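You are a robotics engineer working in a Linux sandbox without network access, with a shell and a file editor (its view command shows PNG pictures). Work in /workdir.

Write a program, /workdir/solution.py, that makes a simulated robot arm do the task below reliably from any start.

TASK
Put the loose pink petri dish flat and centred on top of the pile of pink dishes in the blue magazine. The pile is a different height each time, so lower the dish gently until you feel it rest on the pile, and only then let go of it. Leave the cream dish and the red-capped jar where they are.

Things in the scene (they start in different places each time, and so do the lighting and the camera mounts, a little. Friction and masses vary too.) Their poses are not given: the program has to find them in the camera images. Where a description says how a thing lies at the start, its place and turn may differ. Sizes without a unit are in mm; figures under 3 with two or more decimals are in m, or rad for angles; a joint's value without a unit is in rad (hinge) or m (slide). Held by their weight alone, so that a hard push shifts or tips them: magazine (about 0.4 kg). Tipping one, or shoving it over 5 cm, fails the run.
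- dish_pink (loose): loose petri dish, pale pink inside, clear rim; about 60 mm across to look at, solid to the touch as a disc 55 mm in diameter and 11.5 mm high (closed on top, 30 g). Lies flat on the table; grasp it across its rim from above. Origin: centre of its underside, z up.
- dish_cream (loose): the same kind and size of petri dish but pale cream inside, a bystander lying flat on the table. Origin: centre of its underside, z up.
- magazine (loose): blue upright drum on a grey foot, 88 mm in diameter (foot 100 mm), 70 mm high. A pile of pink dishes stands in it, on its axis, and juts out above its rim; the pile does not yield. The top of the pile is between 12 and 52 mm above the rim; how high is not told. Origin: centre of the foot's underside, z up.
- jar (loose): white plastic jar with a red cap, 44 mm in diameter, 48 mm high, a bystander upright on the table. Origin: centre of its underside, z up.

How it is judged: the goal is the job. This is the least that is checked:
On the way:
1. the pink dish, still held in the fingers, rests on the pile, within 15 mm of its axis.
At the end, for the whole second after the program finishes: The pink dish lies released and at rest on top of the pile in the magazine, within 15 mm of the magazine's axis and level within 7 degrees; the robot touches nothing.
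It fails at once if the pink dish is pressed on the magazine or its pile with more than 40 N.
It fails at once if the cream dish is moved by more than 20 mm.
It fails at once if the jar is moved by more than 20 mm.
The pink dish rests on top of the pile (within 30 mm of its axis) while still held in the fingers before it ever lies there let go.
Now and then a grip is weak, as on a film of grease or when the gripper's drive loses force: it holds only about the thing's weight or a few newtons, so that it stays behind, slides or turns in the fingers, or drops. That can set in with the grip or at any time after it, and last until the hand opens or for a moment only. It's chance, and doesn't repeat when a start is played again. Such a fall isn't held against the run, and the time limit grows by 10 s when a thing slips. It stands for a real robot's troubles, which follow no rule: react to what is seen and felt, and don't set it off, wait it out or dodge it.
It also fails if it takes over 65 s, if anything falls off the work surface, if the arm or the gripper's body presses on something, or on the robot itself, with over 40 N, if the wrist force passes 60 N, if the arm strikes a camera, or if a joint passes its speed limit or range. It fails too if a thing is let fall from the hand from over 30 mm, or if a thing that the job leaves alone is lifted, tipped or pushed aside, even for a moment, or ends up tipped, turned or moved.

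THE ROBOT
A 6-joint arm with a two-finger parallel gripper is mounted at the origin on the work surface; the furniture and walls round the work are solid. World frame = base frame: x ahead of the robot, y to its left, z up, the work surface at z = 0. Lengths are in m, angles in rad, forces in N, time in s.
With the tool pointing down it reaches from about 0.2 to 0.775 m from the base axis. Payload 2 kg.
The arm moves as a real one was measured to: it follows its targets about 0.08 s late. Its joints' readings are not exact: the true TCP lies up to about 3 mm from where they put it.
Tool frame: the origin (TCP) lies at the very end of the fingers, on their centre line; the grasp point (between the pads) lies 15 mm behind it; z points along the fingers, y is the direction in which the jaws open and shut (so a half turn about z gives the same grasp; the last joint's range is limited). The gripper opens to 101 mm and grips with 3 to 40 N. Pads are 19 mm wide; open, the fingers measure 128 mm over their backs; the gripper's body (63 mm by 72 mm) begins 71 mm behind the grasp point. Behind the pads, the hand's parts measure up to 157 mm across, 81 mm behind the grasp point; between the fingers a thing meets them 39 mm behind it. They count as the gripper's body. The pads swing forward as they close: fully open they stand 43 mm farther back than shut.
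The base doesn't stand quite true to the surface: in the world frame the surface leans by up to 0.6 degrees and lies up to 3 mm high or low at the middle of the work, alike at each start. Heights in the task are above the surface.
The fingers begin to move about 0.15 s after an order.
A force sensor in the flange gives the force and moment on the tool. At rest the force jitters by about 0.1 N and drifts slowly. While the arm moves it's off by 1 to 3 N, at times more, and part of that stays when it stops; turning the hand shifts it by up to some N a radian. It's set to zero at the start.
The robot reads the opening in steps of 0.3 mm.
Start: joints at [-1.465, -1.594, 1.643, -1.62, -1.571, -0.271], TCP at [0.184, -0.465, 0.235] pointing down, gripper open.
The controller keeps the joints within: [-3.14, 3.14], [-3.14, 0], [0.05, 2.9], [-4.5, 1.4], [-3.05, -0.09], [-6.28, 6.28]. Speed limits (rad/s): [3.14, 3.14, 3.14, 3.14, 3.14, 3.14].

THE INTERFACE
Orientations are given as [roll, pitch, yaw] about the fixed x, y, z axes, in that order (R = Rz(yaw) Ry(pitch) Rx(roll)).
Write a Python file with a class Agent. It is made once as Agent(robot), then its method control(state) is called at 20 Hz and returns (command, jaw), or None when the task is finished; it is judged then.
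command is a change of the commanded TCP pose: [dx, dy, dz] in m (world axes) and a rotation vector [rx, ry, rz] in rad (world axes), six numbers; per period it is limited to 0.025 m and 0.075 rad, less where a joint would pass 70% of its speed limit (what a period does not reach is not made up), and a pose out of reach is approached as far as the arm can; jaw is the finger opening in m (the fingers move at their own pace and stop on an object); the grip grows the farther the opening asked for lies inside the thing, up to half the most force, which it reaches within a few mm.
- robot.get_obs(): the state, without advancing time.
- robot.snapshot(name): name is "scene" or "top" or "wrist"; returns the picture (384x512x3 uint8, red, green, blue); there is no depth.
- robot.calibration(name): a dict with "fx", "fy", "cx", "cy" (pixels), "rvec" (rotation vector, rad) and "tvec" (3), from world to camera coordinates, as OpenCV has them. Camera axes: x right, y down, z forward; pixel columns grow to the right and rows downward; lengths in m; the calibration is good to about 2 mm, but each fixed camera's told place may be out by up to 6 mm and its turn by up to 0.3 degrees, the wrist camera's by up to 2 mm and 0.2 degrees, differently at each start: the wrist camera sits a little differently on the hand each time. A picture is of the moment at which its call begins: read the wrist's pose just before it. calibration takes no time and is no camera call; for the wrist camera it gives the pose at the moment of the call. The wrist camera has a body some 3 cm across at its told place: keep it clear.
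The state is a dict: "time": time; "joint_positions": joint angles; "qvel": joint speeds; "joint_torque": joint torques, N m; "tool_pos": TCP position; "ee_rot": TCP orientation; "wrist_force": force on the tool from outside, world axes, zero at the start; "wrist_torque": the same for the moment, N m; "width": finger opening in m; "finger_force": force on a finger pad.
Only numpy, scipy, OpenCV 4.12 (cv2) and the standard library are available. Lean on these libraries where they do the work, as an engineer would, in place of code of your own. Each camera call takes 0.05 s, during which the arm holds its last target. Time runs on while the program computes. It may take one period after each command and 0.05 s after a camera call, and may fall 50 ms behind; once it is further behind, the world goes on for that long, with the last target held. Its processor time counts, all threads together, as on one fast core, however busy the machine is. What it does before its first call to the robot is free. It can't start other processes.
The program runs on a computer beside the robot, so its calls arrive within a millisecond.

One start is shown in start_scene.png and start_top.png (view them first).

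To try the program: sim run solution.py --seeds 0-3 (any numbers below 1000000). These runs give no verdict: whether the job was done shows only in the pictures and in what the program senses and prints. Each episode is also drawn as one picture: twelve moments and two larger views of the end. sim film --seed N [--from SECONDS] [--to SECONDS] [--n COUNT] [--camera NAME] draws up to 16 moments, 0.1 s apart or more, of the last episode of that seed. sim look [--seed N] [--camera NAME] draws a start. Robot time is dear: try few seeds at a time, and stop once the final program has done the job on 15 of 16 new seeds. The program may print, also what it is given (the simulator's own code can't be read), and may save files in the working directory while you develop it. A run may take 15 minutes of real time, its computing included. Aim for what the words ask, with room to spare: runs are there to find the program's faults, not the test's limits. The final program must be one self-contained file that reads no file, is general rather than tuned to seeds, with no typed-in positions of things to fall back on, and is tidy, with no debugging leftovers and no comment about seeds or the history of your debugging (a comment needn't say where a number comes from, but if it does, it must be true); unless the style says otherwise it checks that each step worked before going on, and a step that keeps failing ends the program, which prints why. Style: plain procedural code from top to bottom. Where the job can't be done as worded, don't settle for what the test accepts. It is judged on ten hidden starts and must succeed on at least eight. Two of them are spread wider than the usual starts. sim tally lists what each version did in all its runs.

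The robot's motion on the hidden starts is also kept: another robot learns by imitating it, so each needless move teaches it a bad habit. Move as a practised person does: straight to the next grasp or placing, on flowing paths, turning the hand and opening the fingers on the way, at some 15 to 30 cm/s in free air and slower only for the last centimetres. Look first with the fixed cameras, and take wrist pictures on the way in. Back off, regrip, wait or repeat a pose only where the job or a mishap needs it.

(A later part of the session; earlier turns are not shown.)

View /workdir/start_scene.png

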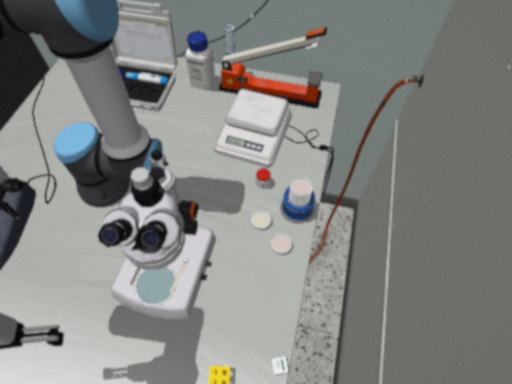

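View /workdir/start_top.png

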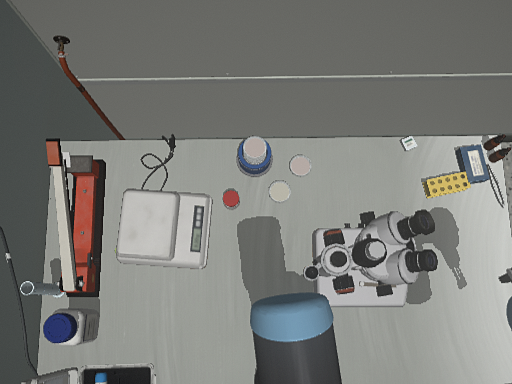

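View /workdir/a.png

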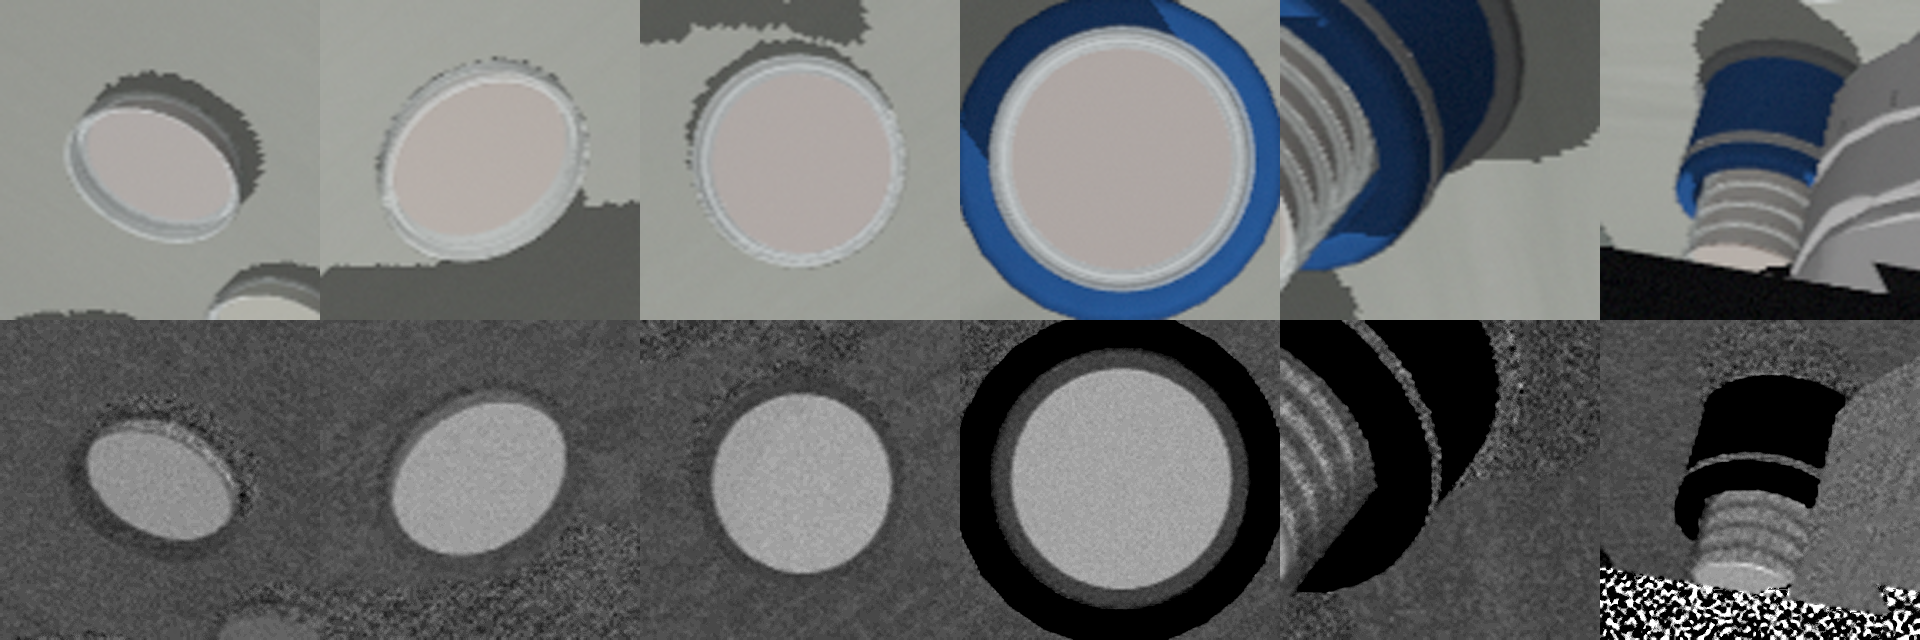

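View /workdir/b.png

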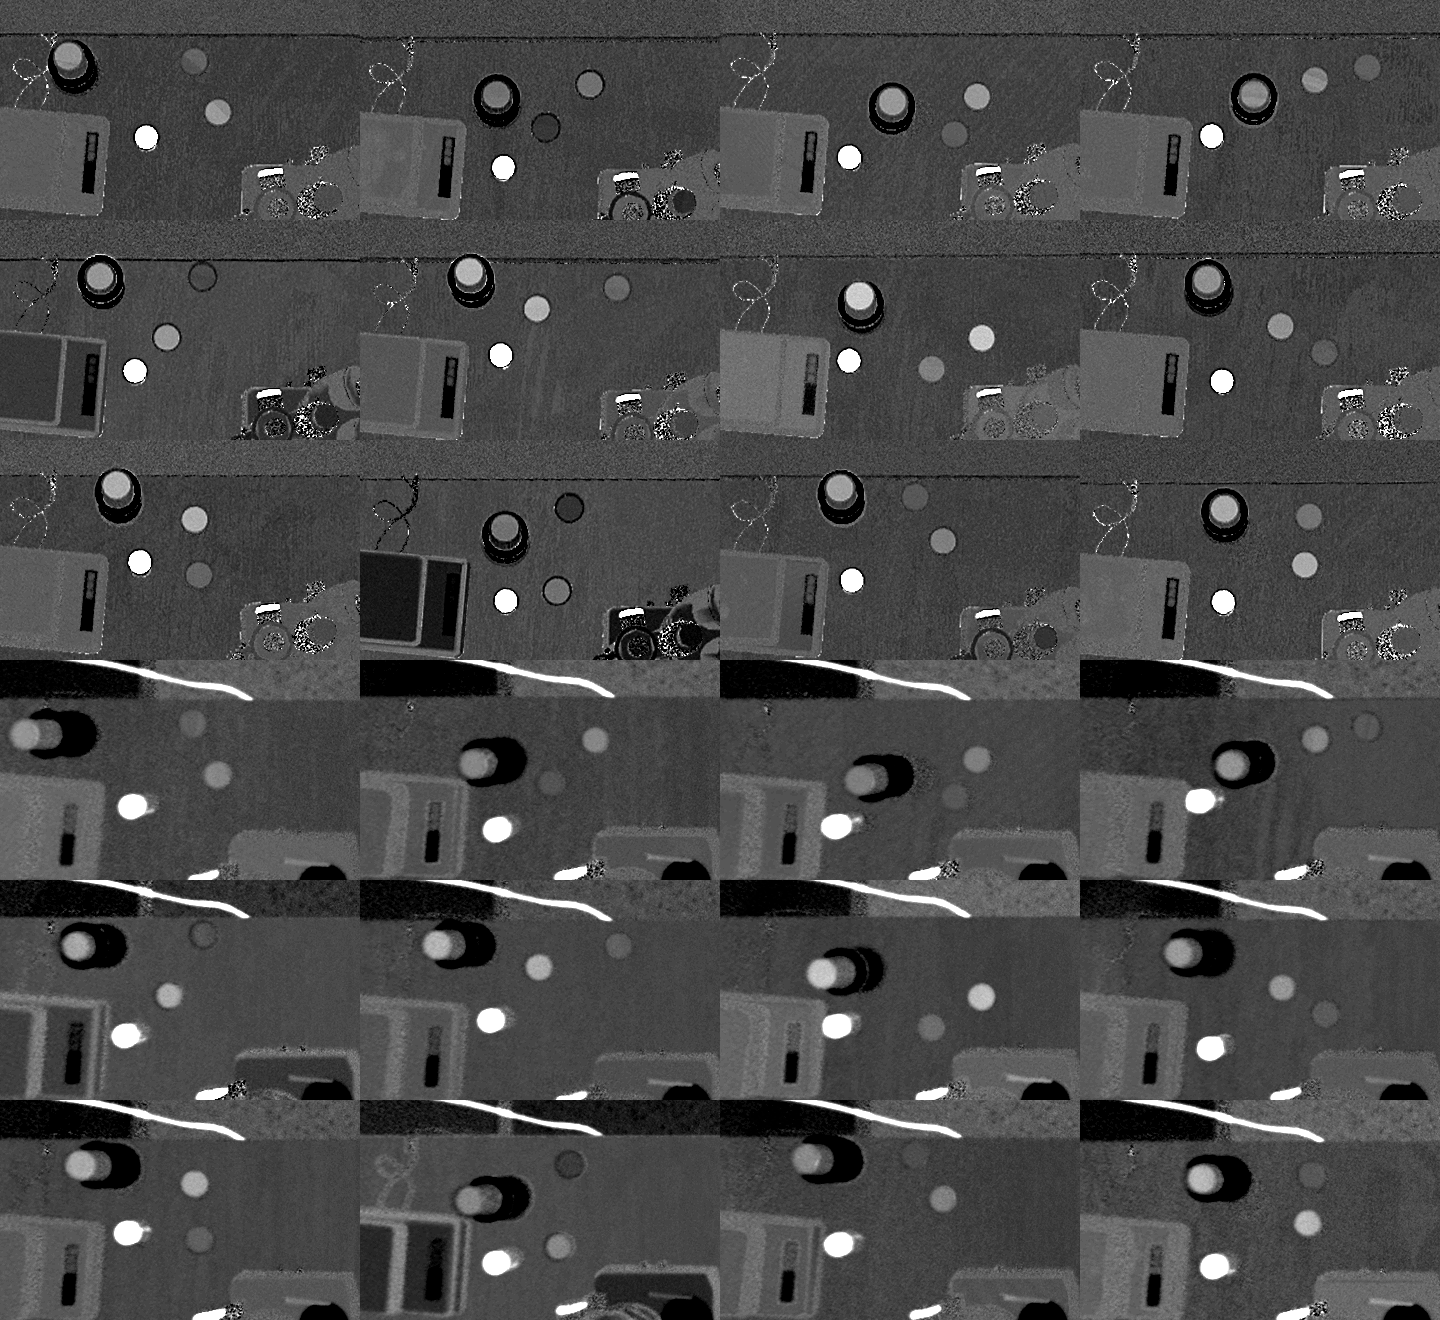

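```bash
cd /workdir; cat > solution.py <<'E'
"""Put the loose pink petri dish on the pile in the blue magazine.

The fixed cameras find the things and the wrist camera corrects the aim on the
way in. The hand leans about its jaw axis as far as the forearm needs to clear
the microscope, and keeps that lean while it carries, so the dish stays level.
The dish is lowered until the wrist feels the pile, and only then let go.
Units are m, rad, N and s.
"""
from types import SimpleNamespace

import cv2
import numpy as np
from scipy.interpolate import BSpline
from scipy.ndimage import gaussian_filter1d, map_coordinates, maximum_filter
from scipy.optimize import least_squares
from scipy.spatial.distance import cdist
from scipy.spatial.transform import Rotation, Slerp

cv2.setNumThreads(1)

PERIOD = 0.05
UP = np.array([0.0, 0.0, 1.0])

# The things. A dish is located by the centre of the top of its coloured fill.
DISH_WIDTH, DISH_HEIGHT = 0.055, 0.0115
FILL_RADIUS, FILL_HEIGHT = 0.0255, 0.006
RIM_HEIGHT, PILE_LOW, PILE_HIGH = 0.070, 0.082, 0.122
JAR_RADIUS, JAR_HEIGHT = 0.022, 0.048
TINT_TOLERANCE = 0.025

# The part of the bench that is searched, and the grid it is drawn on.
BENCH = np.array([[0.26, -0.36], [0.72, 0.42]])
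CELL = 0.002


class Failure(Exception):
    """The job cannot go on; the message says why."""


# ---------------------------------------------------------------- seeing

def take_view(robot, name):
    """A picture with its projection matrix, its viewpoint and its redness."""
    cal = robot.calibration(name)
    rgb = robot.snapshot(name).astype(np.float32)
    turn = Rotation.from_rotvec(cal["rvec"]).as_matrix()
    lens = np.array([[cal["fx"], 0, cal["cx"]], [0, cal["fy"], cal["cy"]], [0, 0, 1]])
    redness = 2 * (rgb[..., 0] - rgb[..., 1]) / np.maximum(rgb[..., 0] + rgb[..., 1], 100)
    return SimpleNamespace(rgb=rgb, redness=redness, eye=-turn.T @ cal["tvec"],
                           matrix=lens @ np.c_[turn, cal["tvec"]])


def plan_view(view, image, area, z):
    """The image redrawn on the level plane z: rows along x, columns along y."""
    grid = np.array([[0, CELL, area[0, 0]], [CELL, 0, area[0, 1]], [0, 0, z], [0, 0, 1]])
    rows, columns = np.round((area[1] - area[0]) / CELL).astype(int)
    return cv2.warpPerspective(image, view.matrix @ grid, (columns, rows),
                               flags=cv2.WARP_INVERSE_MAP | cv2.INTER_LINEAR)


def sample(view, image, points):
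    """The image's values at world points."""
    u, v, w = np.moveaxis(points @ view.matrix[:, :3].T + view.matrix[:, 3], -1, 0)
    return map_coordinates(image, [v / w, u / w], order=1)


def at_height(view, point, z):
    """Where the line of sight through a point meets the level plane z."""
    return view.eye + (point - view.eye) * (z - view.eye[2]) / (point[2] - view.eye[2])


def kernel_cells(reach):
    """The cells round a point as complex offsets x + iy."""
    steps = np.arange(-round(reach / CELL), round(reach / CELL) + 1) * CELL
    return steps[:, None] + 1j * steps


def find_coloured(view, channel, inner, outer, z):
    """The centre of a strongly coloured ring or disc at height z, or None."""
    rgb = plan_view(view, view.rgb, BENCH, z)
    mask = (rgb[..., channel] > 1.8 * rgb[..., 2 - channel] + 10) \
        & (rgb[..., channel] > 1.35 * rgb[..., 1])
    radius = abs(kernel_cells(outer + 0.024))
    ring = (radius >= inner) & (radius <= outer)
    rest = (radius < inner - 0.01) | (radius > outer + 0.015)
    score = cv2.filter2D(mask.astype(np.float32), -1, ring / ring.sum() - rest / rest.sum())
    _, best, _, (column, row) = cv2.minMaxLoc(score)
    return np.r_[BENCH[0] + CELL * np.array([row, column]), z] if best > 0.35 else None


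def fit_fill(view, guess):
    """Fit a level circle to the edge of a dish's fill near the guess, or return None."""
    angles = np.linspace(0, 2 * np.pi, 72, endpoint=False)
    rays = np.c_[np.cos(angles), np.sin(angles), 0 * angles]
    radii = FILL_RADIUS + np.linspace(-0.010, 0.010, 81)
    points = guess + rays[:, None] * radii[:, None]
    tint = np.median(sample(view, view.redness, guess + 0.5 * (points - guess)))
    profiles = np.clip(sample(view, view.redness, points), tint - 0.06, tint + 0.02)
    blur = 8 * np.linalg.norm(guess - view.eye)
    fall = -gaussian_filter1d(gaussian_filter1d(profiles, 1, axis=0, mode="wrap"),
                              blur, axis=1, order=1, mode="nearest")
    edge = np.arange(len(rays)), fall.argmax(axis=1)
    dark = maximum_filter(sample(view, view.rgb[..., 2], points) < 35, size=(1, 9))
    rim = points[edge][~dark[edge] & (fall[edge] * blur > 0.006), :2]
    if len(rim) < 30:
        return None
    fit = least_squares(lambda c: np.linalg.norm(rim - c[:2], axis=1) - c[2],
                        np.r_[guess[:2], np.median(np.linalg.norm(rim - guess[:2], axis=1))],
                        loss="cauchy", f_scale=0.0005, max_nfev=20)
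    if np.sum(abs(fit.fun) < 0.0012) < 30:
        return None
    return SimpleNamespace(centre=np.r_[fit.x[:2], guess[2]], radius=fit.x[2], tint=tint)


def find_rounds(view, area, z):
    """Dish-sized round outlines on the level plane z as (centre, tint), clearest first."""
    cells = kernel_cells(0.036)
    ring = np.exp(-0.5 * ((abs(cells) - FILL_RADIUS - 0.001) / 0.002) ** 2)
    kernel = ring / ring.sum() * np.exp(2j * np.angle(cells))
    redness = plan_view(view, view.redness, area, z)
    brightness = np.log(plan_view(view, view.rgb, area, z)[..., 2] + 10)
    direction, strength = 0, 1
    for layer in (redness / 0.02, brightness / 0.08):
        layer = cv2.GaussianBlur(layer, None, 0.8)
        slope = cv2.Sobel(layer, -1, 0, 1) + 1j * cv2.Sobel(layer, -1, 1, 0)
        direction, strength = direction + slope ** 2, strength + abs(slope) ** 2
    score = cv2.filter2D(direction.real / strength, -1, kernel.real, borderType=cv2.BORDER_CONSTANT) \
        + cv2.filter2D(direction.imag / strength, -1, kernel.imag, borderType=cv2.BORDER_CONSTANT)
    peaks = np.argwhere((score == maximum_filter(score, 21)) & (score > 0.22))
    tint = cv2.blur(redness, (13, 13))
    return [(np.r_[area[0] + CELL * peak, z], tint[tuple(peak)], score[tuple(peak)])
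            for peak in sorted(peaks, key=lambda peak: -score[tuple(peak)])]
E
cat > tp.py <<'E'
import pickle,glob,time,numpy as np
from solution import *
np.set_printoptions(precision=4,suppress=True,linewidth=200)
class Rb:
    def __init__(s,d): s.d=d
    def calibration(s,n): return s.d[n][0]
    def snapshot(s,n): return s.d[n][1]
D=[pickle.load(open(f,'rb')) for f in sorted(glob.glob('data/s_*.pkl'))]
if __name__=='__main__':
  for d in D:
    t=time.time();v=take_view(Rb(d),'top')
    print('mag',find_coloured(v,2,.032,.044,.07),'jar',find_coloured(v,0,0,.022,.048))
    for c,tint,s in find_rounds(v,BENCH,.006):
        f=fit_fill(v,c);print('   ',c,'%.3f %.2f'%(tint,s),f and (f.centre,round(f.radius,4)))
    print(time.time()-t)
  P,L=pickle.load(open('data/survey.pkl','rb'))
  obs=[]
  for i in range(6):
    v=take_view(Rb(P[i]),'wrist')
    for c,tint,s in find_rounds(v,BENCH,.006):
        f=fit_fill(v,c);print(i,c,'%.3f %.2f'%(tint,s),f and (f.centre,round(f.radius,4)))
        if f and tint>.03 and c[1]<-.09: obs.append((v,f.centre))
  for z in np.arange(0,.013,.002): print(z,np.std([at_height(v,c,z) for v,c in obs],0))
E
python3 tp.py
```

```text
mag [0.576 0.252 0.07 ] jar [0.44  0.108 0.048]
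    [0.61  0.264 0.006] 0.040 0.91 (array([0.6101, 0.2648, 0.006 ]), np.float64(0.0274))
    [0.444 0.106 0.006] 1.012 0.89 (array([0.4471, 0.1082, 0.006 ]), np.float64(0.0201))
    [ 0.498 -0.036  0.006] 0.043 0.89 (array([ 0.4977, -0.0359,  0.006 ]), np.float64(0.0252))
    [ 0.324 -0.256  0.006] -0.007 0.85 None
    [ 0.31  -0.154  0.006] 0.001 0.80 None
    [0.6   0.012 0.006] 0.004 0.78 (array([0.5999, 0.0121, 0.006 ]), np.float64(0.0254))
    [ 0.368 -0.142  0.006] 0.191 0.49 None
    [0.584 0.352 0.006] -0.018 0.47 None
    [ 0.384 -0.344  0.006] -0.003 0.46 None
    [0.524 0.342 0.006] -0.016 0.44 None
    [ 0.314 -0.218  0.006] -0.000 0.43 None
    [ 0.294 -0.356  0.006] -0.003 0.40 None
    [0.622 0.328 0.006] -0.017 0.38 None
    [0.468 0.304 0.006] 0.003 0.35 None
    [0.35  0.318 0.006] 0.003 0.33 None
    [ 0.408 -0.236  0.006] 0.002 0.33 None
    [ 0.382 -0.274  0.006] 0.002 0.32 None
    [0.462 0.254 0.006] 0.005 0.29 None
    [0.358 0.214 0.006] -0.044 0.28 None
    [ 0.362 -0.186  0.006] 0.002 0.28 None
    [0.362 0.26  0.006] 0.004 0.28 None
    [0.418 0.256 0.006] 0.004 0.28 None
    [ 0.282 -0.306  0.006] 0.001 0.28 None
    [0.52  0.292 0.006] -0.016 0.27 None
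    [ 0.266 -0.094  0.006] -0.005 0.27 None
    [0.512 0.244 0.006] -0.018 0.25 None
    [0.476 0.39  0.006] 0.004 0.24 None
    [0.518 0.202 0.006] -0.017 0.24 None
    [0.62  0.182 0.006] -0.018 0.24 None
    [0.328 0.266 0.006] 0.004 0.24 None
    [0.624 0.388 0.006] -0.016 0.24 None
    [0.626 0.062 0.006] -0.016 0.24 None
    [0.464 0.206 0.006] -0.003 0.24 None
    [ 0.33  -0.312  0.006] 0.002 0.23 None
    [0.328 0.234 0.006] -0.006 0.22 None
    [ 0.412 -0.182  0.006] -0.017 0.22 None
    [0.434 0.16  0.006] -0.017 0.22 None
    [ 0.62  -0.32   0.006] -0.017 0.22 None
0.09975743293762207
mag [0.51  0.126 0.07 ] jar [0.38  0.114 0.048]
    [0.532 0.128 0.006] 0.029 0.92 (array([0.5326, 0.1281, 0.006 ]), np.float64(0.027))
    [ 0.552 -0.06   0.006] 0.028 0.87 (array([ 0.553 , -0.0597,  0.006 ]), np.float64(0.0248))
    [0.384 0.114 0.006] 1.035 0.86 (array([0.3868, 0.1138, 0.006 ]), np.float64(0.0199))
    [ 0.316 -0.242  0.006] -0.021 0.86 None
    [ 0.292 -0.146  0.006] 0.005 0.84 (array([ 0.2953, -0.1415,  0.006 ]), np.float64(0.0348))
    [0.466 0.03  0.006] -0.011 0.76 (array([0.4665, 0.0289, 0.006 ]), np.float64(0.0244))
    [ 0.354 -0.136  0.006] 0.029 0.52 None
    [0.574 0.356 0.006] -0.006 0.48 None
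    [0.52  0.342 0.006] -0.006 0.47 None
    [0.608 0.332 0.006] -0.005 0.45 None
    [ 0.37  -0.32   0.006] 0.003 0.42 None
    [ 0.29  -0.346  0.006] 0.000 0.37 None
    [0.46  0.312 0.006] 0.013 0.35 None
    [ 0.306 -0.206  0.006] -0.008 0.35 None
    [ 0.4   -0.224  0.006] -0.000 0.33 None
    [0.456 0.262 0.006] 0.012 0.30 None
    [ 0.358 -0.186  0.006] 0.015 0.30 None
    [ 0.372 -0.26   0.006] 0.015 0.30 None
    [ 0.616 -0.352  0.006] -0.050 0.30 None
    [0.342 0.326 0.006] 0.014 0.29 None
    [ 0.28  -0.296  0.006] 0.016 0.29 None
    [0.366 0.266 0.006] 0.012 0.27 None
    [0.348 0.226 0.006] -0.047 0.26 None
    [0.428 0.26  0.006] 0.014 0.26 None
    [0.438 0.164 0.006] -0.003 0.25 None
    [ 0.61  -0.312  0.006] -0.001 0.25 None
    [0.438 0.104 0.006] -0.006 0.25 None
    [0.304 0.228 0.006] 0.016 0.25 None
    [0.61  0.266 0.006] -0.003 0.24 None
    [0.668 0.184 0.006] -0.000 0.24 None
    [ 0.26  -0.084  0.006] 0.000 0.23 None
    [ 0.406 -0.178  0.006] -0.005 0.23 None
    [0.392 0.17  0.006] -0.004 0.22 None
    [0.324 0.264 0.006] 0.013 0.22 None
    [0.45  0.22  0.006] -0.005 0.22 None
    [0.27  0.372 0.006] -0.003 0.22 None
0.0843040943145752
mag [0.494 0.058 0.07 ] jar [0.4   0.14  0.048]
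    [0.52  0.056 0.006] 0.046 0.92 (array([0.5189, 0.0559, 0.006 ]), np.float64(0.0272))
    [ 0.33  -0.246  0.006] -0.000 0.88 None
    [ 0.528 -0.116  0.006] 0.046 0.88 (array([ 0.529 , -0.1142,  0.006 ]), np.float64(0.0253))
    [0.406 0.142 0.006] 1.025 0.85 (array([0.4074, 0.1422, 0.006 ]), np.float64(0.0201))
    [ 0.454 -0.068  0.006] 0.005 0.84 (array([ 0.4532, -0.0687,  0.006 ]), np.float64(0.0254))
    [ 0.314 -0.148  0.006] 0.006 0.80 None
    [0.62  0.328 0.006] -0.012 0.49 None
    [ 0.368 -0.14   0.006] 0.091 0.48 None
    [ 0.39  -0.336  0.006] 0.002 0.44 None
    [0.524 0.344 0.006] -0.013 0.44 None
    [0.582 0.35  0.006] -0.011 0.44 None
    [ 0.3   -0.348  0.006] 0.002 0.44 None
    [ 0.492 -0.006  0.006] -0.012 0.40 None
    [ 0.412 -0.23   0.006] 0.000 0.40 None
    [0.472 0.308 0.006] 0.007 0.35 None
    [ 0.388 -0.264  0.006] 0.008 0.34 None
    [0.348 0.32  0.006] 0.004 0.33 None
    [ 0.32  -0.21   0.006] -0.001 0.32 None
    [ 0.364 -0.178  0.006] 0.005 0.30 None
    [0.36  0.216 0.006] -0.039 0.29 None
    [0.464 0.256 0.006] 0.008 0.29 None
    [0.368 0.262 0.006] 0.008 0.29 None
    [ 0.29  -0.298  0.006] 0.008 0.28 None
    [ 0.412 -0.19   0.006] -0.012 0.28 None
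    [0.416 0.258 0.006] 0.008 0.27 None
    [0.33  0.27  0.006] 0.008 0.27 None
    [ 0.622 -0.32   0.006] -0.010 0.26 None
    [0.316 0.24  0.006] 0.008 0.25 None
    [0.626 0.388 0.006] -0.010 0.24 None
    [ 0.334 -0.304  0.006] 0.008 0.24 None
    [0.62  0.262 0.006] -0.010 0.23 None
    [0.622 0.096 0.006] -0.009 0.23 None
    [0.45  0.118 0.006] -0.012 0.23 None
    [ 0.446 -0.346  0.006] -0.008 0.22 None
    [ 0.624 -0.174  0.006] -0.012 0.22 None
    [0.582 0.056 0.006] -0.010 0.22 None
0.07880067825317383
mag [0.514 0.054 0.07 ] jar [0.442 0.136 0.048]
    [0.534 0.052 0.006] 0.035 0.92 (array([0.5335, 0.0524, 0.006 ]), np.float64(0.027))
    [0.448 0.138 0.006] 1.018 0.91 (array([0.4496, 0.1376, 0.006 ]), np.float64(0.02))
    [ 0.32  -0.252  0.006] -0.003 0.87 None
    [ 0.562 -0.07   0.006] 0.034 0.85 (array([ 0.5621, -0.0697,  0.006 ]), np.float64(0.0254))
    [ 0.306 -0.152  0.006] 0.005 0.82 None
    [ 0.588 -0.176  0.006] 0.006 0.75 (array([ 0.5876, -0.175 ,  0.006 ]), np.float64(0.0256))
    [ 0.366 -0.144  0.006] 0.222 0.53 None
    [0.576 0.344 0.006] -0.012 0.51 None
    [ 0.382 -0.344  0.006] 0.001 0.48 None
    [0.524 0.328 0.006] -0.018 0.48 None
    [0.614 0.322 0.006] -0.015 0.44 None
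    [ 0.292 -0.354  0.006] -0.002 0.40 None
    [ 0.36  -0.176  0.006] 0.004 0.35 None
    [0.464 0.302 0.006] 0.005 0.35 None
    [ 0.406 -0.236  0.006] 0.000 0.34 None
    [ 0.28  -0.306  0.006] 0.004 0.34 None
    [0.344 0.314 0.006] 0.005 0.32 None
    [0.47  0.388 0.006] 0.005 0.32 None
    [0.456 0.248 0.006] 0.005 0.31 None
    [ 0.378 -0.27   0.006] 0.004 0.31 None
    [ 0.312 -0.216  0.006] 0.002 0.30 None
    [0.43  0.25  0.006] 0.005 0.29 None
    [0.372 0.254 0.006] 0.005 0.28 None
    [0.402 0.254 0.006] 0.005 0.27 None
    [ 0.412 -0.192  0.006] -0.013 0.27 None
    [ 0.262 -0.096  0.006] -0.003 0.27 None
    [ 0.616 -0.326  0.006] -0.015 0.27 None
    [0.62  0.258 0.006] -0.015 0.26 None
    [0.616 0.388 0.006] -0.012 0.25 None
    [0.354 0.21  0.006] -0.042 0.25 None
    [0.322 0.222 0.006] -0.008 0.25 None
    [0.452 0.204 0.006] -0.008 0.24 None
    [0.616 0.088 0.006] -0.015 0.23 None
    [0.532 0.388 0.006] -0.016 0.23 None
    [ 0.618 -0.006  0.006] -0.011 0.23 None
    [ 0.26  -0.206  0.006] 0.004 0.22 None
    [ 0.326 -0.31   0.006] 0.005 0.22 None
    [ 0.616 -0.094  0.006] -0.014 0.22 None
    [0.328 0.264 0.006] 0.005 0.22 None
0.0889732837677002
mag [0.586 0.196 0.07 ] jar [0.412 0.13  0.048]
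    [0.61  0.202 0.006] 0.055 0.95 (array([0.6095, 0.2015, 0.006 ]), np.float64(0.0261))
    [0.418 0.132 0.006] 1.024 0.93 (array([0.4197, 0.131 , 0.006 ]), np.float64(0.02))
    [ 0.326 -0.246  0.006] -0.022 0.86 None
    [ 0.31  -0.148  0.006] -0.013 0.85 None
    [0.488 0.068 0.006] 0.055 0.77 (array([0.4867, 0.0671, 0.006 ]), np.float64(0.0247))
    [ 0.608 -0.004  0.006] 0.001 0.73 (array([ 0.6087, -0.0049,  0.006 ]), np.float64(0.0242))
    [ 0.362 -0.14   0.006] 0.072 0.51 None
    [0.576 0.348 0.006] 0.000 0.49 None
    [ 0.296 -0.348  0.006] 0.001 0.47 None
    [0.52  0.338 0.006] -0.002 0.47 None
    [ 0.386 -0.34   0.006] 0.000 0.46 None
    [0.612 0.324 0.006] -0.002 0.44 None
    [0.464 0.302 0.006] -0.010 0.35 None
    [ 0.406 -0.23   0.006] -0.007 0.35 None
    [ 0.38  -0.268  0.006] 0.016 0.32 None
    [ 0.316 -0.21   0.006] 0.001 0.32 None
    [ 0.362 -0.11   0.006] 0.038 0.32 None
    [0.342 0.312 0.006] -0.010 0.31 None
    [0.614 0.13  0.006] -0.000 0.30 None
    [0.458 0.254 0.006] -0.010 0.29 None
    [0.616 0.27  0.006] -0.001 0.28 None
    [ 0.262 -0.074  0.006] -0.009 0.28 None
    [0.37  0.258 0.006] -0.010 0.28 None
    [0.352 0.214 0.006] -0.052 0.28 None
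    [ 0.358 -0.18   0.006] -0.014 0.28 None
    [0.432 0.252 0.006] -0.010 0.26 None
    [ 0.312 -0.054  0.006] 0.002 0.26 None
    [0.46  0.22  0.006] -0.022 0.26 None
    [ 0.282 -0.3    0.006] 0.016 0.25 None
    [0.666 0.262 0.006] 0.001 0.25 None
    [0.308 0.228 0.006] -0.003 0.25 None
    [0.514 0.226 0.006] 0.002 0.25 None
    [ 0.264 -0.2    0.006] -0.010 0.24 None
    [0.28  0.382 0.006] 0.000 0.24 None
    [0.472 0.39  0.006] -0.011 0.24 None
    [ 0.618 -0.36   0.006] -0.047 0.23 None
    [ 0.666 -0.102  0.006] 0.000 0.23 None
    [ 0.614 -0.308  0.006] 0.001 0.23 None
    [ 0.614 -0.062  0.006] 0.002 0.23 None
    [0.378 0.166 0.006] 0.001 0.23 None
    [0.328 0.258 0.006] -0.010 0.23 None
    [0.424 0.21  0.006] -0.031 0.22 None
    [0.614 0.094 0.006] 0.002 0.22 None
    [ 0.408 -0.18   0.006] -0.002 0.22 None
    [ 0.44  -0.344  0.006] 0.004 0.22 None
    [0.668 0.046 0.006] 0.002 0.22 None
0.11346197128295898
mag [0.588 0.176 0.07 ] jar [0.444 0.118 0.048]
    [0.62  0.182 0.006] 0.057 0.94 (array([0.619 , 0.1826, 0.006 ]), np.float64(0.0266))
    [0.448 0.118 0.006] 1.018 0.89 (array([0.4515, 0.1196, 0.006 ]), np.float64(0.0201))
    [ 0.312 -0.246  0.006] -0.020 0.86 None
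    [0.546 0.046 0.006] 0.053 0.84 (array([0.5445, 0.0469, 0.006 ]), np.float64(0.0247))
    [ 0.298 -0.148  0.006] -0.010 0.82 None
    [ 0.586 -0.116  0.006] 0.003 0.75 (array([ 0.5862, -0.1142,  0.006 ]), np.float64(0.0248))
    [ 0.35  -0.142  0.006] 0.004 0.53 None
    [0.572 0.35  0.006] -0.019 0.49 None
    [0.52  0.334 0.006] -0.021 0.47 None
    [0.608 0.326 0.006] -0.016 0.44 None
    [ 0.374 -0.34   0.006] -0.005 0.43 None
    [ 0.386 -0.316  0.006] -0.006 0.42 None
    [ 0.396 -0.228  0.006] -0.012 0.38 None
    [0.46  0.304 0.006] -0.008 0.37 None
    [ 0.368 -0.268  0.006] -0.002 0.34 None
    [ 0.302 -0.21   0.006] -0.007 0.32 None
    [0.336 0.314 0.006] -0.008 0.32 None
    [ 0.31  -0.018  0.006] -0.020 0.31 None
    [ 0.282 -0.348  0.006] -0.003 0.31 None
    [0.612 0.252 0.006] -0.019 0.30 None
    [0.372 0.26  0.006] -0.008 0.29 None
    [ 0.278 -0.3    0.006] -0.005 0.28 None
    [0.454 0.256 0.006] -0.008 0.28 None
    [ 0.356 -0.192  0.006] -0.012 0.27 None
    [0.608 0.104 0.006] -0.019 0.27 None
    [ 0.352 -0.17   0.006] -0.009 0.27 None
    [0.512 0.28  0.006] -0.020 0.26 None
    [0.302 0.05  0.006] -0.017 0.26 None
    [0.418 0.256 0.006] -0.008 0.26 None
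    [ 0.608 -0.318  0.006] -0.018 0.26 None
    [ 0.404 -0.184  0.006] -0.019 0.25 None
    [0.522 0.392 0.006] -0.020 0.25 None
    [0.348 0.216 0.006] -0.059 0.24 None
    [ 0.612 -0.36   0.006] -0.068 0.24 None
    [0.314 0.234 0.006] -0.011 0.24 None
    [0.56  0.28  0.006] -0.021 0.24 None
    [0.32  0.268 0.006] -0.008 0.23 None
    [ 0.428 -0.346  0.006] -0.013 0.23 None
    [0.454 0.222 0.006] -0.021 0.23 None
    [ 0.318 -0.304  0.006] -0.009 0.22 None
0.07902383804321289
mag [0.538 0.116 0.07 ] jar [0.432 0.14  0.048]
    [0.57  0.122 0.006] 0.075 0.93 (array([0.5702, 0.122 , 0.006 ]), np.float64(0.0272))
    [ 0.486 -0.124  0.006] 0.071 0.92 (array([ 0.4861, -0.1236,  0.006 ]), np.float64(0.0249))
    [0.438 0.142 0.006] 0.854 0.88 (array([0.4409, 0.143 , 0.006 ]), np.float64(0.0199))
    [ 0.326 -0.244  0.006] -0.000 0.87 None
    [ 0.31  -0.146  0.006] -0.003 0.82 None
    [ 0.424 -0.024  0.006] 0.022 0.80 (array([ 0.4239, -0.0228,  0.006 ]), np.float64(0.0257))
    [ 0.364 -0.142  0.006] 0.035 0.51 None
    [0.578 0.352 0.006] -0.021 0.48 None
    [0.614 0.324 0.006] -0.020 0.47 None
    [0.526 0.332 0.006] -0.020 0.45 None
    [ 0.296 -0.348  0.006] -0.006 0.45 None
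    [ 0.386 -0.336  0.006] -0.007 0.42 None
    [0.466 0.304 0.006] 0.012 0.36 None
    [ 0.41  -0.23   0.006] -0.008 0.35 None
    [ 0.382 -0.268  0.006] 0.001 0.33 None
    [0.342 0.31  0.006] 0.012 0.31 None
    [ 0.316 -0.208  0.006] -0.004 0.31 None
    [0.364 0.258 0.006] 0.012 0.29 None
    [ 0.26  -0.076  0.006] -0.031 0.28 None
    [0.46  0.254 0.006] 0.012 0.28 None
    [0.354 0.214 0.006] -0.034 0.27 None
    [ 0.412 -0.186  0.006] -0.020 0.27 None
    [0.424 0.254 0.006] 0.012 0.26 None
    [0.616 0.26  0.006] -0.020 0.26 None
    [ 0.318 -0.06   0.006] -0.018 0.25 None
    [0.32  0.232 0.006] 0.009 0.25 None
    [0.616 0.164 0.006] -0.023 0.25 None
    [0.458 0.204 0.006] 0.002 0.25 None
    [0.616 0.076 0.006] -0.020 0.24 None
    [ 0.36  -0.17   0.006] 0.001 0.24 None
    [ 0.292 -0.298  0.006] 0.003 0.24 None
    [ 0.62  -0.322  0.006] -0.020 0.23 None
    [0.266 0.242 0.006] -0.019 0.23 None
    [0.272 0.288 0.006] -0.019 0.23 None
    [0.426 0.208 0.006] -0.008 0.23 None
    [0.326 0.256 0.006] 0.011 0.23 None
    [0.558 0.286 0.006] -0.021 0.23 None
    [ 0.332 -0.304  0.006] 0.005 0.23 None
0.0865626335144043
mag [0.576 0.144 0.07 ] jar [0.392 0.116 0.048]
    [0.604 0.146 0.006] 0.037 0.93 (array([0.6029, 0.1462, 0.006 ]), np.float64(0.0272))
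    [0.396 0.116 0.006] 1.048 0.93 (array([0.3995, 0.1167, 0.006 ]), np.float64(0.0201))
    [ 0.322 -0.256  0.006] -0.007 0.84 None
    [ 0.306 -0.154  0.006] 0.006 0.82 None
    [ 0.51  -0.002  0.006] 0.037 0.82 (array([ 0.5095, -0.001 ,  0.006 ]), np.float64(0.0254))
    [ 0.456 -0.088  0.006] 0.002 0.64 (array([ 0.4572, -0.0885,  0.006 ]), np.float64(0.0254))
    [ 0.366 -0.144  0.006] 0.192 0.53 None
    [0.616 0.328 0.006] -0.021 0.49 None
    [ 0.382 -0.344  0.006] -0.002 0.49 None
    [0.58  0.352 0.006] -0.018 0.49 None
    [0.526 0.336 0.006] -0.018 0.45 None
    [ 0.292 -0.356  0.006] 0.003 0.41 None
    [ 0.406 -0.234  0.006] -0.002 0.39 None
    [ 0.312 -0.218  0.006] 0.004 0.36 None
    [0.466 0.304 0.006] 0.005 0.35 None
    [ 0.378 -0.274  0.006] 0.002 0.31 None
    [0.342 0.314 0.006] 0.006 0.31 None
    [ 0.278 -0.308  0.006] 0.001 0.31 None
    [0.618 0.074 0.006] -0.015 0.30 None
    [0.434 0.254 0.006] 0.006 0.30 None
    [0.354 0.214 0.006] -0.045 0.29 None
    [0.366 0.258 0.006] 0.006 0.29 None
    [0.46  0.254 0.006] 0.006 0.28 None
    [0.626 0.276 0.006] -0.014 0.28 None
    [ 0.262 -0.096  0.006] -0.003 0.26 None
    [0.622 0.212 0.006] -0.014 0.26 None
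    [0.324 0.232 0.006] -0.006 0.26 None
    [0.68  0.166 0.006] -0.015 0.25 None
    [ 0.626 -0.36   0.006] -0.049 0.25 None
    [ 0.618 -0.32   0.006] -0.019 0.25 None
    [ 0.416 -0.128  0.006] -0.017 0.25 None
    [0.522 0.282 0.006] -0.015 0.24 None
    [0.33  0.26  0.006] 0.005 0.24 None
    [0.528 0.396 0.006] -0.019 0.24 None
< truncated lines 323-331 >
..., np.float64(0.0269))
    [0.564 0.012 0.006] 0.060 0.88 (array([0.5635, 0.0111, 0.006 ]), np.float64(0.025))
    [ 0.338 -0.244  0.006] -0.008 0.87 None
    [0.476 0.122 0.006] 1.032 0.84 (array([0.4777, 0.1209, 0.006 ]), np.float64(0.0202))
    [ 0.32  -0.142  0.006] -0.000 0.82 None
    [0.45  0.002 0.006] 0.010 0.74 (array([0.4517, 0.0024, 0.006 ]), np.float64(0.0252))
    [0.622 0.328 0.006] -0.017 0.52 None
    [ 0.372 -0.138  0.006] 0.077 0.49 None
    [ 0.306 -0.346  0.006] -0.001 0.46 None
    [0.586 0.354 0.006] -0.013 0.46 None
    [0.534 0.336 0.006] -0.014 0.45 None
    [ 0.39  -0.322  0.006] -0.003 0.45 None
    [ 0.394 -0.264  0.006] 0.004 0.35 None
    [ 0.296 -0.296  0.006] 0.004 0.35 None
    [0.354 0.316 0.006] 0.005 0.34 None
    [0.474 0.308 0.006] 0.004 0.33 None
    [ 0.326 -0.208  0.006] -0.003 0.33 None
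    [ 0.418 -0.226  0.006] 0.000 0.32 None
    [ 0.372 -0.108  0.006] 0.061 0.31 None
    [0.622 0.09  0.006] -0.017 0.29 None
    [0.378 0.262 0.006] 0.004 0.28 None
    [0.468 0.258 0.006] 0.005 0.28 None
    [ 0.626 -0.36   0.006] -0.053 0.27 None
    [0.442 0.256 0.006] 0.005 0.27 None
    [ 0.42  -0.184  0.006] -0.016 0.26 None
    [ 0.272 -0.072  0.006] -0.005 0.26 None
    [ 0.382 -0.186  0.006] 0.002 0.26 None
    [0.528 0.282 0.006] -0.014 0.25 None
    [0.33  0.232 0.006] -0.006 0.25 None
    [0.362 0.218 0.006] -0.049 0.24 None
    [0.622 0.26  0.006] -0.016 0.24 None
    [ 0.674 -0.038  0.006] -0.004 0.24 None
    [0.45  0.168 0.006] -0.017 0.24 None
    [0.528 0.112 0.006] -0.014 0.24 None
    [0.624 0.398 0.006] -0.015 0.23 None
    [0.622 0.014 0.006] -0.015 0.23 None
    [ 0.624 -0.164  0.006] -0.013 0.23 None
    [ 0.322 -0.052  0.006] -0.015 0.23 None
    [0.566 0.288 0.006] -0.014 0.22 None
    [0.338 0.262 0.006] 0.004 0.22 None
0.08277726173400879
mag [0.516 0.11  0.07 ] jar [0.392 0.108 0.048]
    [0.398 0.11  0.006] 1.027 0.94 (array([0.3996, 0.1089, 0.006 ]), np.float64(0.0202))
    [0.546 0.112 0.006] 0.039 0.91 (array([0.5463, 0.1112, 0.006 ]), np.float64(0.0272))
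    [ 0.328 -0.256  0.006] -0.034 0.85 None
    [ 0.31  -0.154  0.006] -0.024 0.84 None
    [0.418 0.006 0.006] 0.039 0.81 (array([0.4197, 0.0064, 0.006 ]), np.float64(0.0246))
    [ 0.588 -0.016  0.006] -0.003 0.72 (array([ 0.5863, -0.0185,  0.006 ]), np.float64(0.0238))
    [0.578 0.348 0.006] 0.009 0.50 None
    [ 0.388 -0.344  0.006] -0.004 0.49 None
    [0.614 0.324 0.006] 0.013 0.49 None
    [ 0.364 -0.144  0.006] 0.090 0.48 None
    [0.526 0.332 0.006] 0.009 0.44 None
    [ 0.296 -0.354  0.006] -0.004 0.41 None
    [ 0.382 -0.29   0.006] 0.010 0.36 None
    [0.464 0.3   0.006] -0.022 0.35 None
    [ 0.316 -0.218  0.006] -0.008 0.34 None
    [ 0.288 -0.306  0.006] 0.009 0.34 None
    [0.342 0.312 0.006] -0.022 0.33 None
    [ 0.408 -0.236  0.006] -0.011 0.32 None
    [ 0.264 -0.08   0.006] -0.018 0.31 None
    [0.46  0.25  0.006] -0.022 0.31 None
    [0.354 0.214 0.006] -0.069 0.29 None
    [0.372 0.256 0.006] -0.022 0.28 None
    [ 0.362 -0.19   0.006] -0.024 0.27 None
    [0.322 0.226 0.006] -0.033 0.26 None
    [0.422 0.25  0.006] -0.022 0.26 None
    [ 0.408 -0.194  0.006] 0.012 0.26 None
    [0.618 0.384 0.006] 0.012 0.25 None
    [0.472 0.388 0.006] -0.022 0.25 None
    [0.326 0.264 0.006] -0.022 0.24 None
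    [ 0.666 -0.232  0.006] 0.014 0.24 None
    [0.52  0.278 0.006] 0.009 0.24 None
    [0.612 0.256 0.006] 0.012 0.23 None
    [0.458 0.162 0.006] 0.012 0.23 None
    [ 0.264 -0.206  0.006] -0.018 0.22 None
    [ 0.614 -0.312  0.006] 0.011 0.22 None
    [0.46  0.214 0.006] -0.038 0.22 None
    [ 0.332 -0.312  0.006] -0.007 0.22 None
0.09529471397399902
mag [0.596 0.156 0.07 ] jar [0.434 0.136 0.048]
    [0.626 0.162 0.006] 0.061 0.95 (array([0.6261, 0.1614, 0.006 ]), np.float64(0.0267))
    [0.438 0.138 0.006] 0.826 0.92 (array([0.4412, 0.1369, 0.006 ]), np.float64(0.02))
    [ 0.52  -0.046  0.006] 0.038 0.90 (array([ 0.52  , -0.0459,  0.006 ]), np.float64(0.025))
    [ 0.322 -0.244  0.006] -0.014 0.84 None
    [ 0.308 -0.15   0.006] 0.004 0.82 (array([ 0.3023, -0.144 ,  0.006 ]), np.float64(0.0359))
    [0.61  0.01  0.006] 0.012 0.80 (array([0.6084, 0.0098, 0.006 ]), np.float64(0.0254))
    [ 0.36  -0.138  0.006] 0.035 0.51 None
    [0.578 0.352 0.006] -0.004 0.50 None
    [ 0.294 -0.346  0.006] 0.003 0.47 None
    [0.614 0.328 0.006] -0.004 0.47 None
    [0.52  0.344 0.006] -0.002 0.46 None
    [ 0.384 -0.338  0.006] -0.000 0.44 None
    [ 0.406 -0.228  0.006] -0.000 0.39 None
    [0.464 0.306 0.006] 0.012 0.35 None
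    [ 0.314 -0.208  0.006] 0.002 0.34 None
    [ 0.38  -0.262  0.006] 0.014 0.34 None
    [0.348 0.322 0.006] 0.012 0.30 None
    [0.456 0.256 0.006] 0.010 0.30 None
    [0.354 0.216 0.006] -0.022 0.28 None
    [0.622 0.09  0.006] -0.003 0.28 None
    [ 0.282 -0.298  0.006] 0.015 0.28 None
    [0.42  0.258 0.006] 0.007 0.27 None
    [0.382 0.26  0.006] 0.005 0.27 None
    [0.616 0.236 0.006] -0.003 0.27 None
    [ 0.358 -0.18   0.006] 0.008 0.27 None
    [ 0.41  -0.184  0.006] -0.002 0.25 None
    [0.52  0.28  0.006] -0.004 0.25 None
    [0.528 0.394 0.006] -0.002 0.25 None
    [ 0.26  -0.074  0.006] -0.018 0.24 None
    [ 0.62  -0.358  0.006] -0.052 0.24 None
    [0.324 0.236 0.006] -0.005 0.24 None
    [ 0.262 -0.198  0.006] 0.002 0.23 None
    [ 0.618 -0.046  0.006] -0.005 0.23 None
    [0.472 0.39  0.006] 0.013 0.23 None
    [0.672 0.268 0.006] -0.001 0.22 None
0.08138799667358398
mag [0.56 0.11 0.07] jar [0.39  0.114 0.048]
    [0.586 0.112 0.006] 0.057 0.94 (array([0.5846, 0.1123, 0.006 ]), np.float64(0.0265))
    [ 0.472 -0.05   0.006] 0.057 0.92 (array([ 0.4722, -0.0495,  0.006 ]), np.float64(0.0249))
    [ 0.568 -0.06   0.006] 0.019 0.86 (array([ 0.5692, -0.0582,  0.006 ]), np.float64(0.0254))
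    [ 0.32  -0.252  0.006] -0.003 0.86 None
    [0.396 0.114 0.006] 1.029 0.82 (array([0.3978, 0.1141, 0.006 ]), np.float64(0.0201))
    [ 0.294 -0.154  0.006] 0.007 0.81 None
    [ 0.356 -0.142  0.006] 0.074 0.49 None
    [0.606 0.324 0.006] -0.013 0.49 None
    [ 0.38  -0.342  0.006] -0.001 0.46 None
    [0.572 0.346 0.006] -0.014 0.45 None
    [0.362 0.086 0.006] -0.014 0.44 None
    [0.51  0.342 0.006] -0.014 0.41 None
    [ 0.29  -0.352  0.006] -0.001 0.41 None
    [ 0.378 -0.27   0.006] 0.005 0.39 None
    [ 0.31  -0.214  0.006] 0.006 0.37 None
    [0.46  0.306 0.006] 0.007 0.33 None
    [0.494 0.052 0.006] -0.012 0.33 None
    [0.34  0.318 0.006] 0.007 0.32 None
    [ 0.402 -0.234  0.006] -0.000 0.31 None
    [ 0.354 -0.114  0.006] 0.060 0.30 None
    [0.452 0.254 0.006] 0.010 0.29 None
    [0.322 0.266 0.006] 0.009 0.29 None
    [0.368 0.258 0.006] 0.011 0.29 None
    [0.394 0.258 0.006] 0.009 0.27 None
    [ 0.278 -0.302  0.006] 0.005 0.27 None
    [ 0.606 -0.02   0.006] -0.013 0.26 None
    [0.658 0.348 0.006] -0.014 0.26 None
    [0.66  0.264 0.006] -0.014 0.25 None
    [ 0.26  -0.092  0.006] 0.003 0.25 None
    [0.606 0.044 0.006] -0.013 0.25 None
    [0.348 0.214 0.006] -0.043 0.25 None
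    [0.608 0.18  0.006] -0.013 0.24 None
    [0.608 0.39  0.006] -0.013 0.24 None
    [ 0.324 -0.31   0.006] 0.006 0.24 None
    [ 0.356 -0.196  0.006] 0.006 0.24 None
    [ 0.608 -0.32   0.006] -0.014 0.24 None
    [ 0.404 -0.184  0.006] -0.011 0.23 None
    [0.316 0.226 0.006] -0.008 0.23 None
    [0.416 0.208 0.006] -0.016 0.22 None
0.08902359008789062
0 [ 0.52  -0.116  0.006] 0.034 0.79 (array([ 0.5204, -0.1171,  0.006 ]), np.float64(0.0265))
0 [ 0.448 -0.064  0.006] -0.001 0.70 (array([ 0.446 , -0.0709,  0.006 ]), np.float64(0.0256))
0 [0.554 0.214 0.006] 0.040 0.56 (array([0.5554, 0.2156, 0.006 ]), np.float64(0.028))
0 [0.61  0.19  0.006] -0.018 0.43 None
0 [0.484 0.042 0.006] -0.441 0.43 None
0 [ 0.484 -0.016  0.006] -0.017 0.41 None
0 [0.37  0.25  0.006] -0.000 0.40 None
0 [0.53  0.142 0.006] 0.009 0.38 (array([0.5296, 0.1552, 0.006 ]), np.float64(0.0314))
0 [0.42  0.222 0.006] 0.001 0.37 None
0 [0.45  0.12  0.006] 0.002 0.35 None
0 [ 0.372 -0.236  0.006] 0.002 0.32 None
0 [ 0.424 -0.022  0.006] -0.015 0.32 None
0 [0.3   0.222 0.006] 0.002 0.32 None
0 [ 0.362 -0.29   0.006] 0.002 0.31 None
0 [0.484 0.248 0.006] 0.001 0.31 None
0 [0.362 0.192 0.006] 0.002 0.30 None
0 [ 0.318 -0.192  0.006] -0.115 0.30 None
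0 [ 0.628 -0.036  0.006] -0.007 0.29 None
0 [0.458 0.206 0.006] 0.002 0.29 None
0 [0.296 0.284 0.006] -0.011 0.28 None
0 [0.608 0.152 0.006] -0.015 0.28 None
0 [ 0.294 -0.184  0.006] -0.114 0.28 None
0 [0.576 0.26  0.006] -0.001 0.28 None
0 [0.524 0.284 0.006] -0.009 0.28 None
0 [ 0.318 -0.23   0.006] -0.115 0.27 None
0 [0.366 0.034 0.006] 0.003 0.27 None
0 [0.566 0.046 0.006] -0.015 0.27 None
0 [0.608 0.118 0.006] -0.016 0.27 None
0 [0.406 0.03  0.006] 0.000 0.27 None
0 [0.586 0.094 0.006] -0.016 0.27 None
0 [0.292 0.13  0.006] 0.002 0.27 None
0 [0.618 0.246 0.006] -0.005 0.27 None
0 [ 0.292 -0.242  0.006] -0.116 0.26 None
0 [ 0.608 -0.088  0.006] -0.018 0.26 None
0 [ 0.324 -0.134  0.006] -0.000 0.26 None
0 [ 0.29  -0.022  0.006] 0.009 0.26 None
0 [ 0.328 -0.298  0.006] 0.002 0.25 None
0 [0.656 0.178 0.006] -0.024 0.25 None
0 [0.304 0.036 0.006] 0.003 0.25 None
0 [ 0.37  -0.082  0.006] 0.001 0.25 None
0 [ 0.666 -0.006  0.006] -0.006 0.25 None
0 [0.354 0.088 0.006] -0.000 0.25 None
0 [ 0.35  -0.036  0.006] 0.014 0.25 None
0 [0.382 0.11  0.006] 0.003 0.25 None
0 [0.63  0.062 0.006] -0.008 0.25 None
0 [ 0.34  -0.008  0.006] 0.001 0.24 None
0 [ 0.42  -0.136  0.006] -0.017 0.24 None
0 [0.32  0.128 0.006] 0.002 0.24 None
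0 [0.322 0.284 0.006] -0.008 0.24 None
0 [0.376 0.3   0.006] -0.004 0.23 None
0 [0.658 0.098 0.006] -0.001 0.23 None
0 [ 0.28  -0.302  0.006] 0.002 0.23 None
0 [0.554 0.01  0.006] -0.015 0.22 None
1 [ 0.52  -0.116  0.006] 0.030 0.86 (array([ 0.521 , -0.1172,  0.006 ]), np.float64(0.0262))
1 [ 0.446 -0.07   0.006] -0.004 0.74 (array([ 0.4458, -0.0722,  0.006 ]), np.float64(0.0259))
1 [0.474 0.106 0.006] -0.284 0.50 None
1 [0.498 0.046 0.006] -0.398 0.49 None
1 [ 0.486 -0.016  0.006] -0.023 0.44 None
1 [0.398 0.106 0.006] -0.013 0.39 None
1 [ 0.324 -0.25   0.006] 0.001 0.38 None
1 [0.32  0.3   0.006] -0.052 0.38 None
1 [0.324 0.214 0.006] -0.001 0.38 None
1 [0.296 0.254 0.006] 0.007 0.35 None
1 [0.39  0.184 0.006] -0.009 0.33 None
1 [ 0.326 -0.054  0.006] 0.004 0.33 None
1 [ 0.352 -0.294  0.006] 0.001 0.33 None
1 [ 0.262 -0.204  0.006] -0.123 0.32 None
1 [0.336 0.166 0.006] -0.015 0.32 None
1 [ 0.324 -0.192  0.006] 0.003 0.31 None
1 [ 0.604 -0.222  0.006] -0.018 0.31 None
1 [ 0.534 -0.042  0.006] -0.014 0.29 None
1 [0.296 0.346 0.006] -0.003 0.28 None
1 [0.358 0.318 0.006] -0.004 0.28 None
1 [0.418 0.06  0.006] -0.017 0.27 None
1 [ 0.296 -0.35   0.006] -0.015 0.27 None
1 [ 0.264 -0.248  0.006] -0.123 0.27 None
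1 [0.424 0.136 0.006] -0.004 0.25 None
1 [ 0.576 -0.144  0.006] -0.015 0.25 None
1 [0.366 0.246 0.006] -0.007 0.24 None
1 [0.418 0.244 0.006] -0.004 0.23 None
1 [ 0.408 -0.128  0.006] -0.017 0.22 None
2 [ 0.446 -0.072  0.006] 0.002 0.83 (array([ 0.4464, -0.0724,  0.006 ]), np.float64(0.0257))
2 [ 0.484 -0.012  0.006] -0.025 0.44 None
2 [ 0.358 -0.11   0.006] 0.001 0.42 None
2 [ 0.306 -0.302  0.006] 0.004 0.39 None
2 [ 0.354 -0.298  0.006] 0.002 0.38 None
2 [0.484 0.028 0.006] -0.278 0.36 None
2 [ 0.312 -0.1    0.006] 0.002 0.33 None
2 [0.454 0.064 0.006] -0.114 0.32 None
2 [ 0.358 -0.16   0.006] 0.001 0.32 None
2 [ 0.302 -0.25   0.006] 0.004 0.29 None
2 [ 0.306 -0.22   0.006] 0.004 0.29 None
2 [ 0.356 -0.228  0.006] -0.000 0.29 None
2 [ 0.36  -0.196  0.006] 0.001 0.29 None
2 [0.42  0.024 0.006] -0.016 0.26 None
2 [0.35  0.104 0.006] -0.019 0.24 None
2 [ 0.482 -0.158  0.006] -0.016 0.23 None
3 [ 0.522 -0.12   0.006] 0.040 0.92 (array([ 0.522 , -0.1202,  0.006 ]), np.float64(0.0249))
3 [ 0.446 -0.074  0.006] 0.004 0.84 (array([ 0.4464, -0.074 ,  0.006 ]), np.float64(0.025))
3 [ 0.538 -0.226  0.006] -0.020 0.36 None
3 [ 0.41  -0.144  0.006] -0.016 0.34 None
3 [ 0.604 -0.158  0.006] -0.015 0.33 None
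3 [ 0.504 -0.06   0.006] -0.016 0.32 None
3 [ 0.32  -0.302  0.006] 0.004 0.32 None
3 [ 0.49  -0.272  0.006] -0.013 0.31 None
3 [ 0.326 -0.144  0.006] 0.000 0.31 None
3 [ 0.37  -0.278  0.006] 0.000 0.30 None
3 [0.288 0.148 0.006] -0.015 0.29 None
3 [ 0.26  -0.312  0.006] -0.117 0.28 None
3 [ 0.388 -0.204  0.006] -0.015 0.28 None
3 [ 0.318 -0.342  0.006] 0.004 0.27 None
3 [ 0.558 -0.272  0.006] -0.016 0.27 None
3 [0.402 0.032 0.006] -0.014 0.25 None
3 [ 0.568 -0.146  0.006] -0.015 0.23 None
3 [ 0.456 -0.144  0.006] -0.018 0.22 None
4 [ 0.522 -0.116  0.006] 0.042 0.96 (array([ 0.5219, -0.1157,  0.006 ]), np.float64(0.0256))
4 [0.386 0.158 0.006] 1.266 0.95 None
4 [ 0.446 -0.07   0.006] 0.002 0.87 (array([ 0.4468, -0.0701,  0.006 ]), np.float64(0.0256))
4 [ 0.336 -0.114  0.006] 0.003 0.51 None
4 [0.474 0.088 0.006] -0.003 0.48 None
4 [ 0.488 -0.008  0.006] -0.022 0.40 None
4 [0.398 0.114 0.006] -0.011 0.40 None
4 [ 0.59  -0.274  0.006] -0.018 0.39 None
4 [0.422 0.224 0.006] 0.000 0.38 None
4 [0.352 0.12  0.006] -0.020 0.36 None
4 [0.666 0.    0.006] -0.014 0.34 None
4 [ 0.666 -0.2    0.006] -0.016 0.31 None
4 [0.562 0.12  0.006] 0.000 0.30 None
4 [ 0.49  -0.224  0.006] -0.018 0.29 None
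4 [ 0.406 -0.16   0.006] -0.016 0.29 None
4 [0.618 0.032 0.006] -0.017 0.28 None
4 [ 0.618 -0.19   0.006] -0.017 0.27 None
4 [ 0.488 -0.174  0.006] -0.017 0.26 None
4 [ 0.57  -0.21   0.006] -0.018 0.25 None
4 [0.478 0.142 0.006] -0.008 0.25 None
4 [0.44  0.16  0.006] -0.014 0.25 None
4 [0.566 0.06  0.006] -0.018 0.24 None
4 [ 0.56  -0.156  0.006] -0.016 0.23 None
4 [0.294 0.03  0.006] -0.018 0.22 None
4 [0.43  0.128 0.006] -0.016 0.22 None
5 [0.384 0.15  0.006] 1.273 0.95 None
5 [ 0.522 -0.114  0.006] 0.040 0.95 (array([ 0.5218, -0.1163,  0.006 ]), np.float64(0.0251))
5 [ 0.448 -0.068  0.006] 0.003 0.73 (array([ 0.4464, -0.0703,  0.006 ]), np.float64(0.0254))
5 [0.482 0.068 0.006] 0.043 0.41 (array([0.4891, 0.0568, 0.006 ]), np.float64(0.0346))
5 [0.492 0.042 0.006] 0.043 0.41 (array([0.4891, 0.0565, 0.006 ]), np.float64(0.0344))
5 [ 0.666 -0.026  0.006] -0.014 0.41 None
5 [0.696 0.018 0.006] -0.003 0.40 None
5 [0.472 0.184 0.006] -0.004 0.39 None
5 [ 0.578 -0.136  0.006] -0.015 0.37 None
5 [0.336 0.168 0.006] -0.019 0.36 None
5 [0.414 0.252 0.006] -0.030 0.35 None
5 [0.668 0.064 0.006] -0.015 0.35 None
5 [ 0.562 -0.074  0.006] -0.018 0.31 None
5 [ 0.614 -0.056  0.006] -0.014 0.30 None
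5 [ 0.528 -0.06   0.006] -0.019 0.29 None
5 [0.616 0.112 0.006] -0.015 0.28 None
5 [0.542 0.21  0.006] -0.004 0.28 None
5 [0.518 0.17  0.006] -0.015 0.27 None
5 [0.444 0.122 0.006] -0.016 0.26 None
5 [0.422 0.186 0.006] -0.003 0.26 None
5 [0.374 0.224 0.006] -0.020 0.26 None
5 [ 0.55  -0.016  0.006] -0.015 0.26 None
5 [0.466 0.258 0.006] -0.002 0.25 None
5 [ 0.498 -0.056  0.006] -0.017 0.23 None
5 [ 0.432 -0.018  0.006] -0.016 0.23 None
5 [0.668 0.114 0.006] -0.006 0.22 None
0.0 [0.0012 0.0048 0.    ]
0.002 [0.0007 0.0035 0.    ]
0.004 [0.0004 0.0023 0.    ]
0.006 [0.0006 0.0015 0.    ]
0.008 [0.0011 0.0018 0.    ]
0.01 [0.0016 0.0028 0.    ]
0.012 [0.0022 0.0041 0.    ]
```

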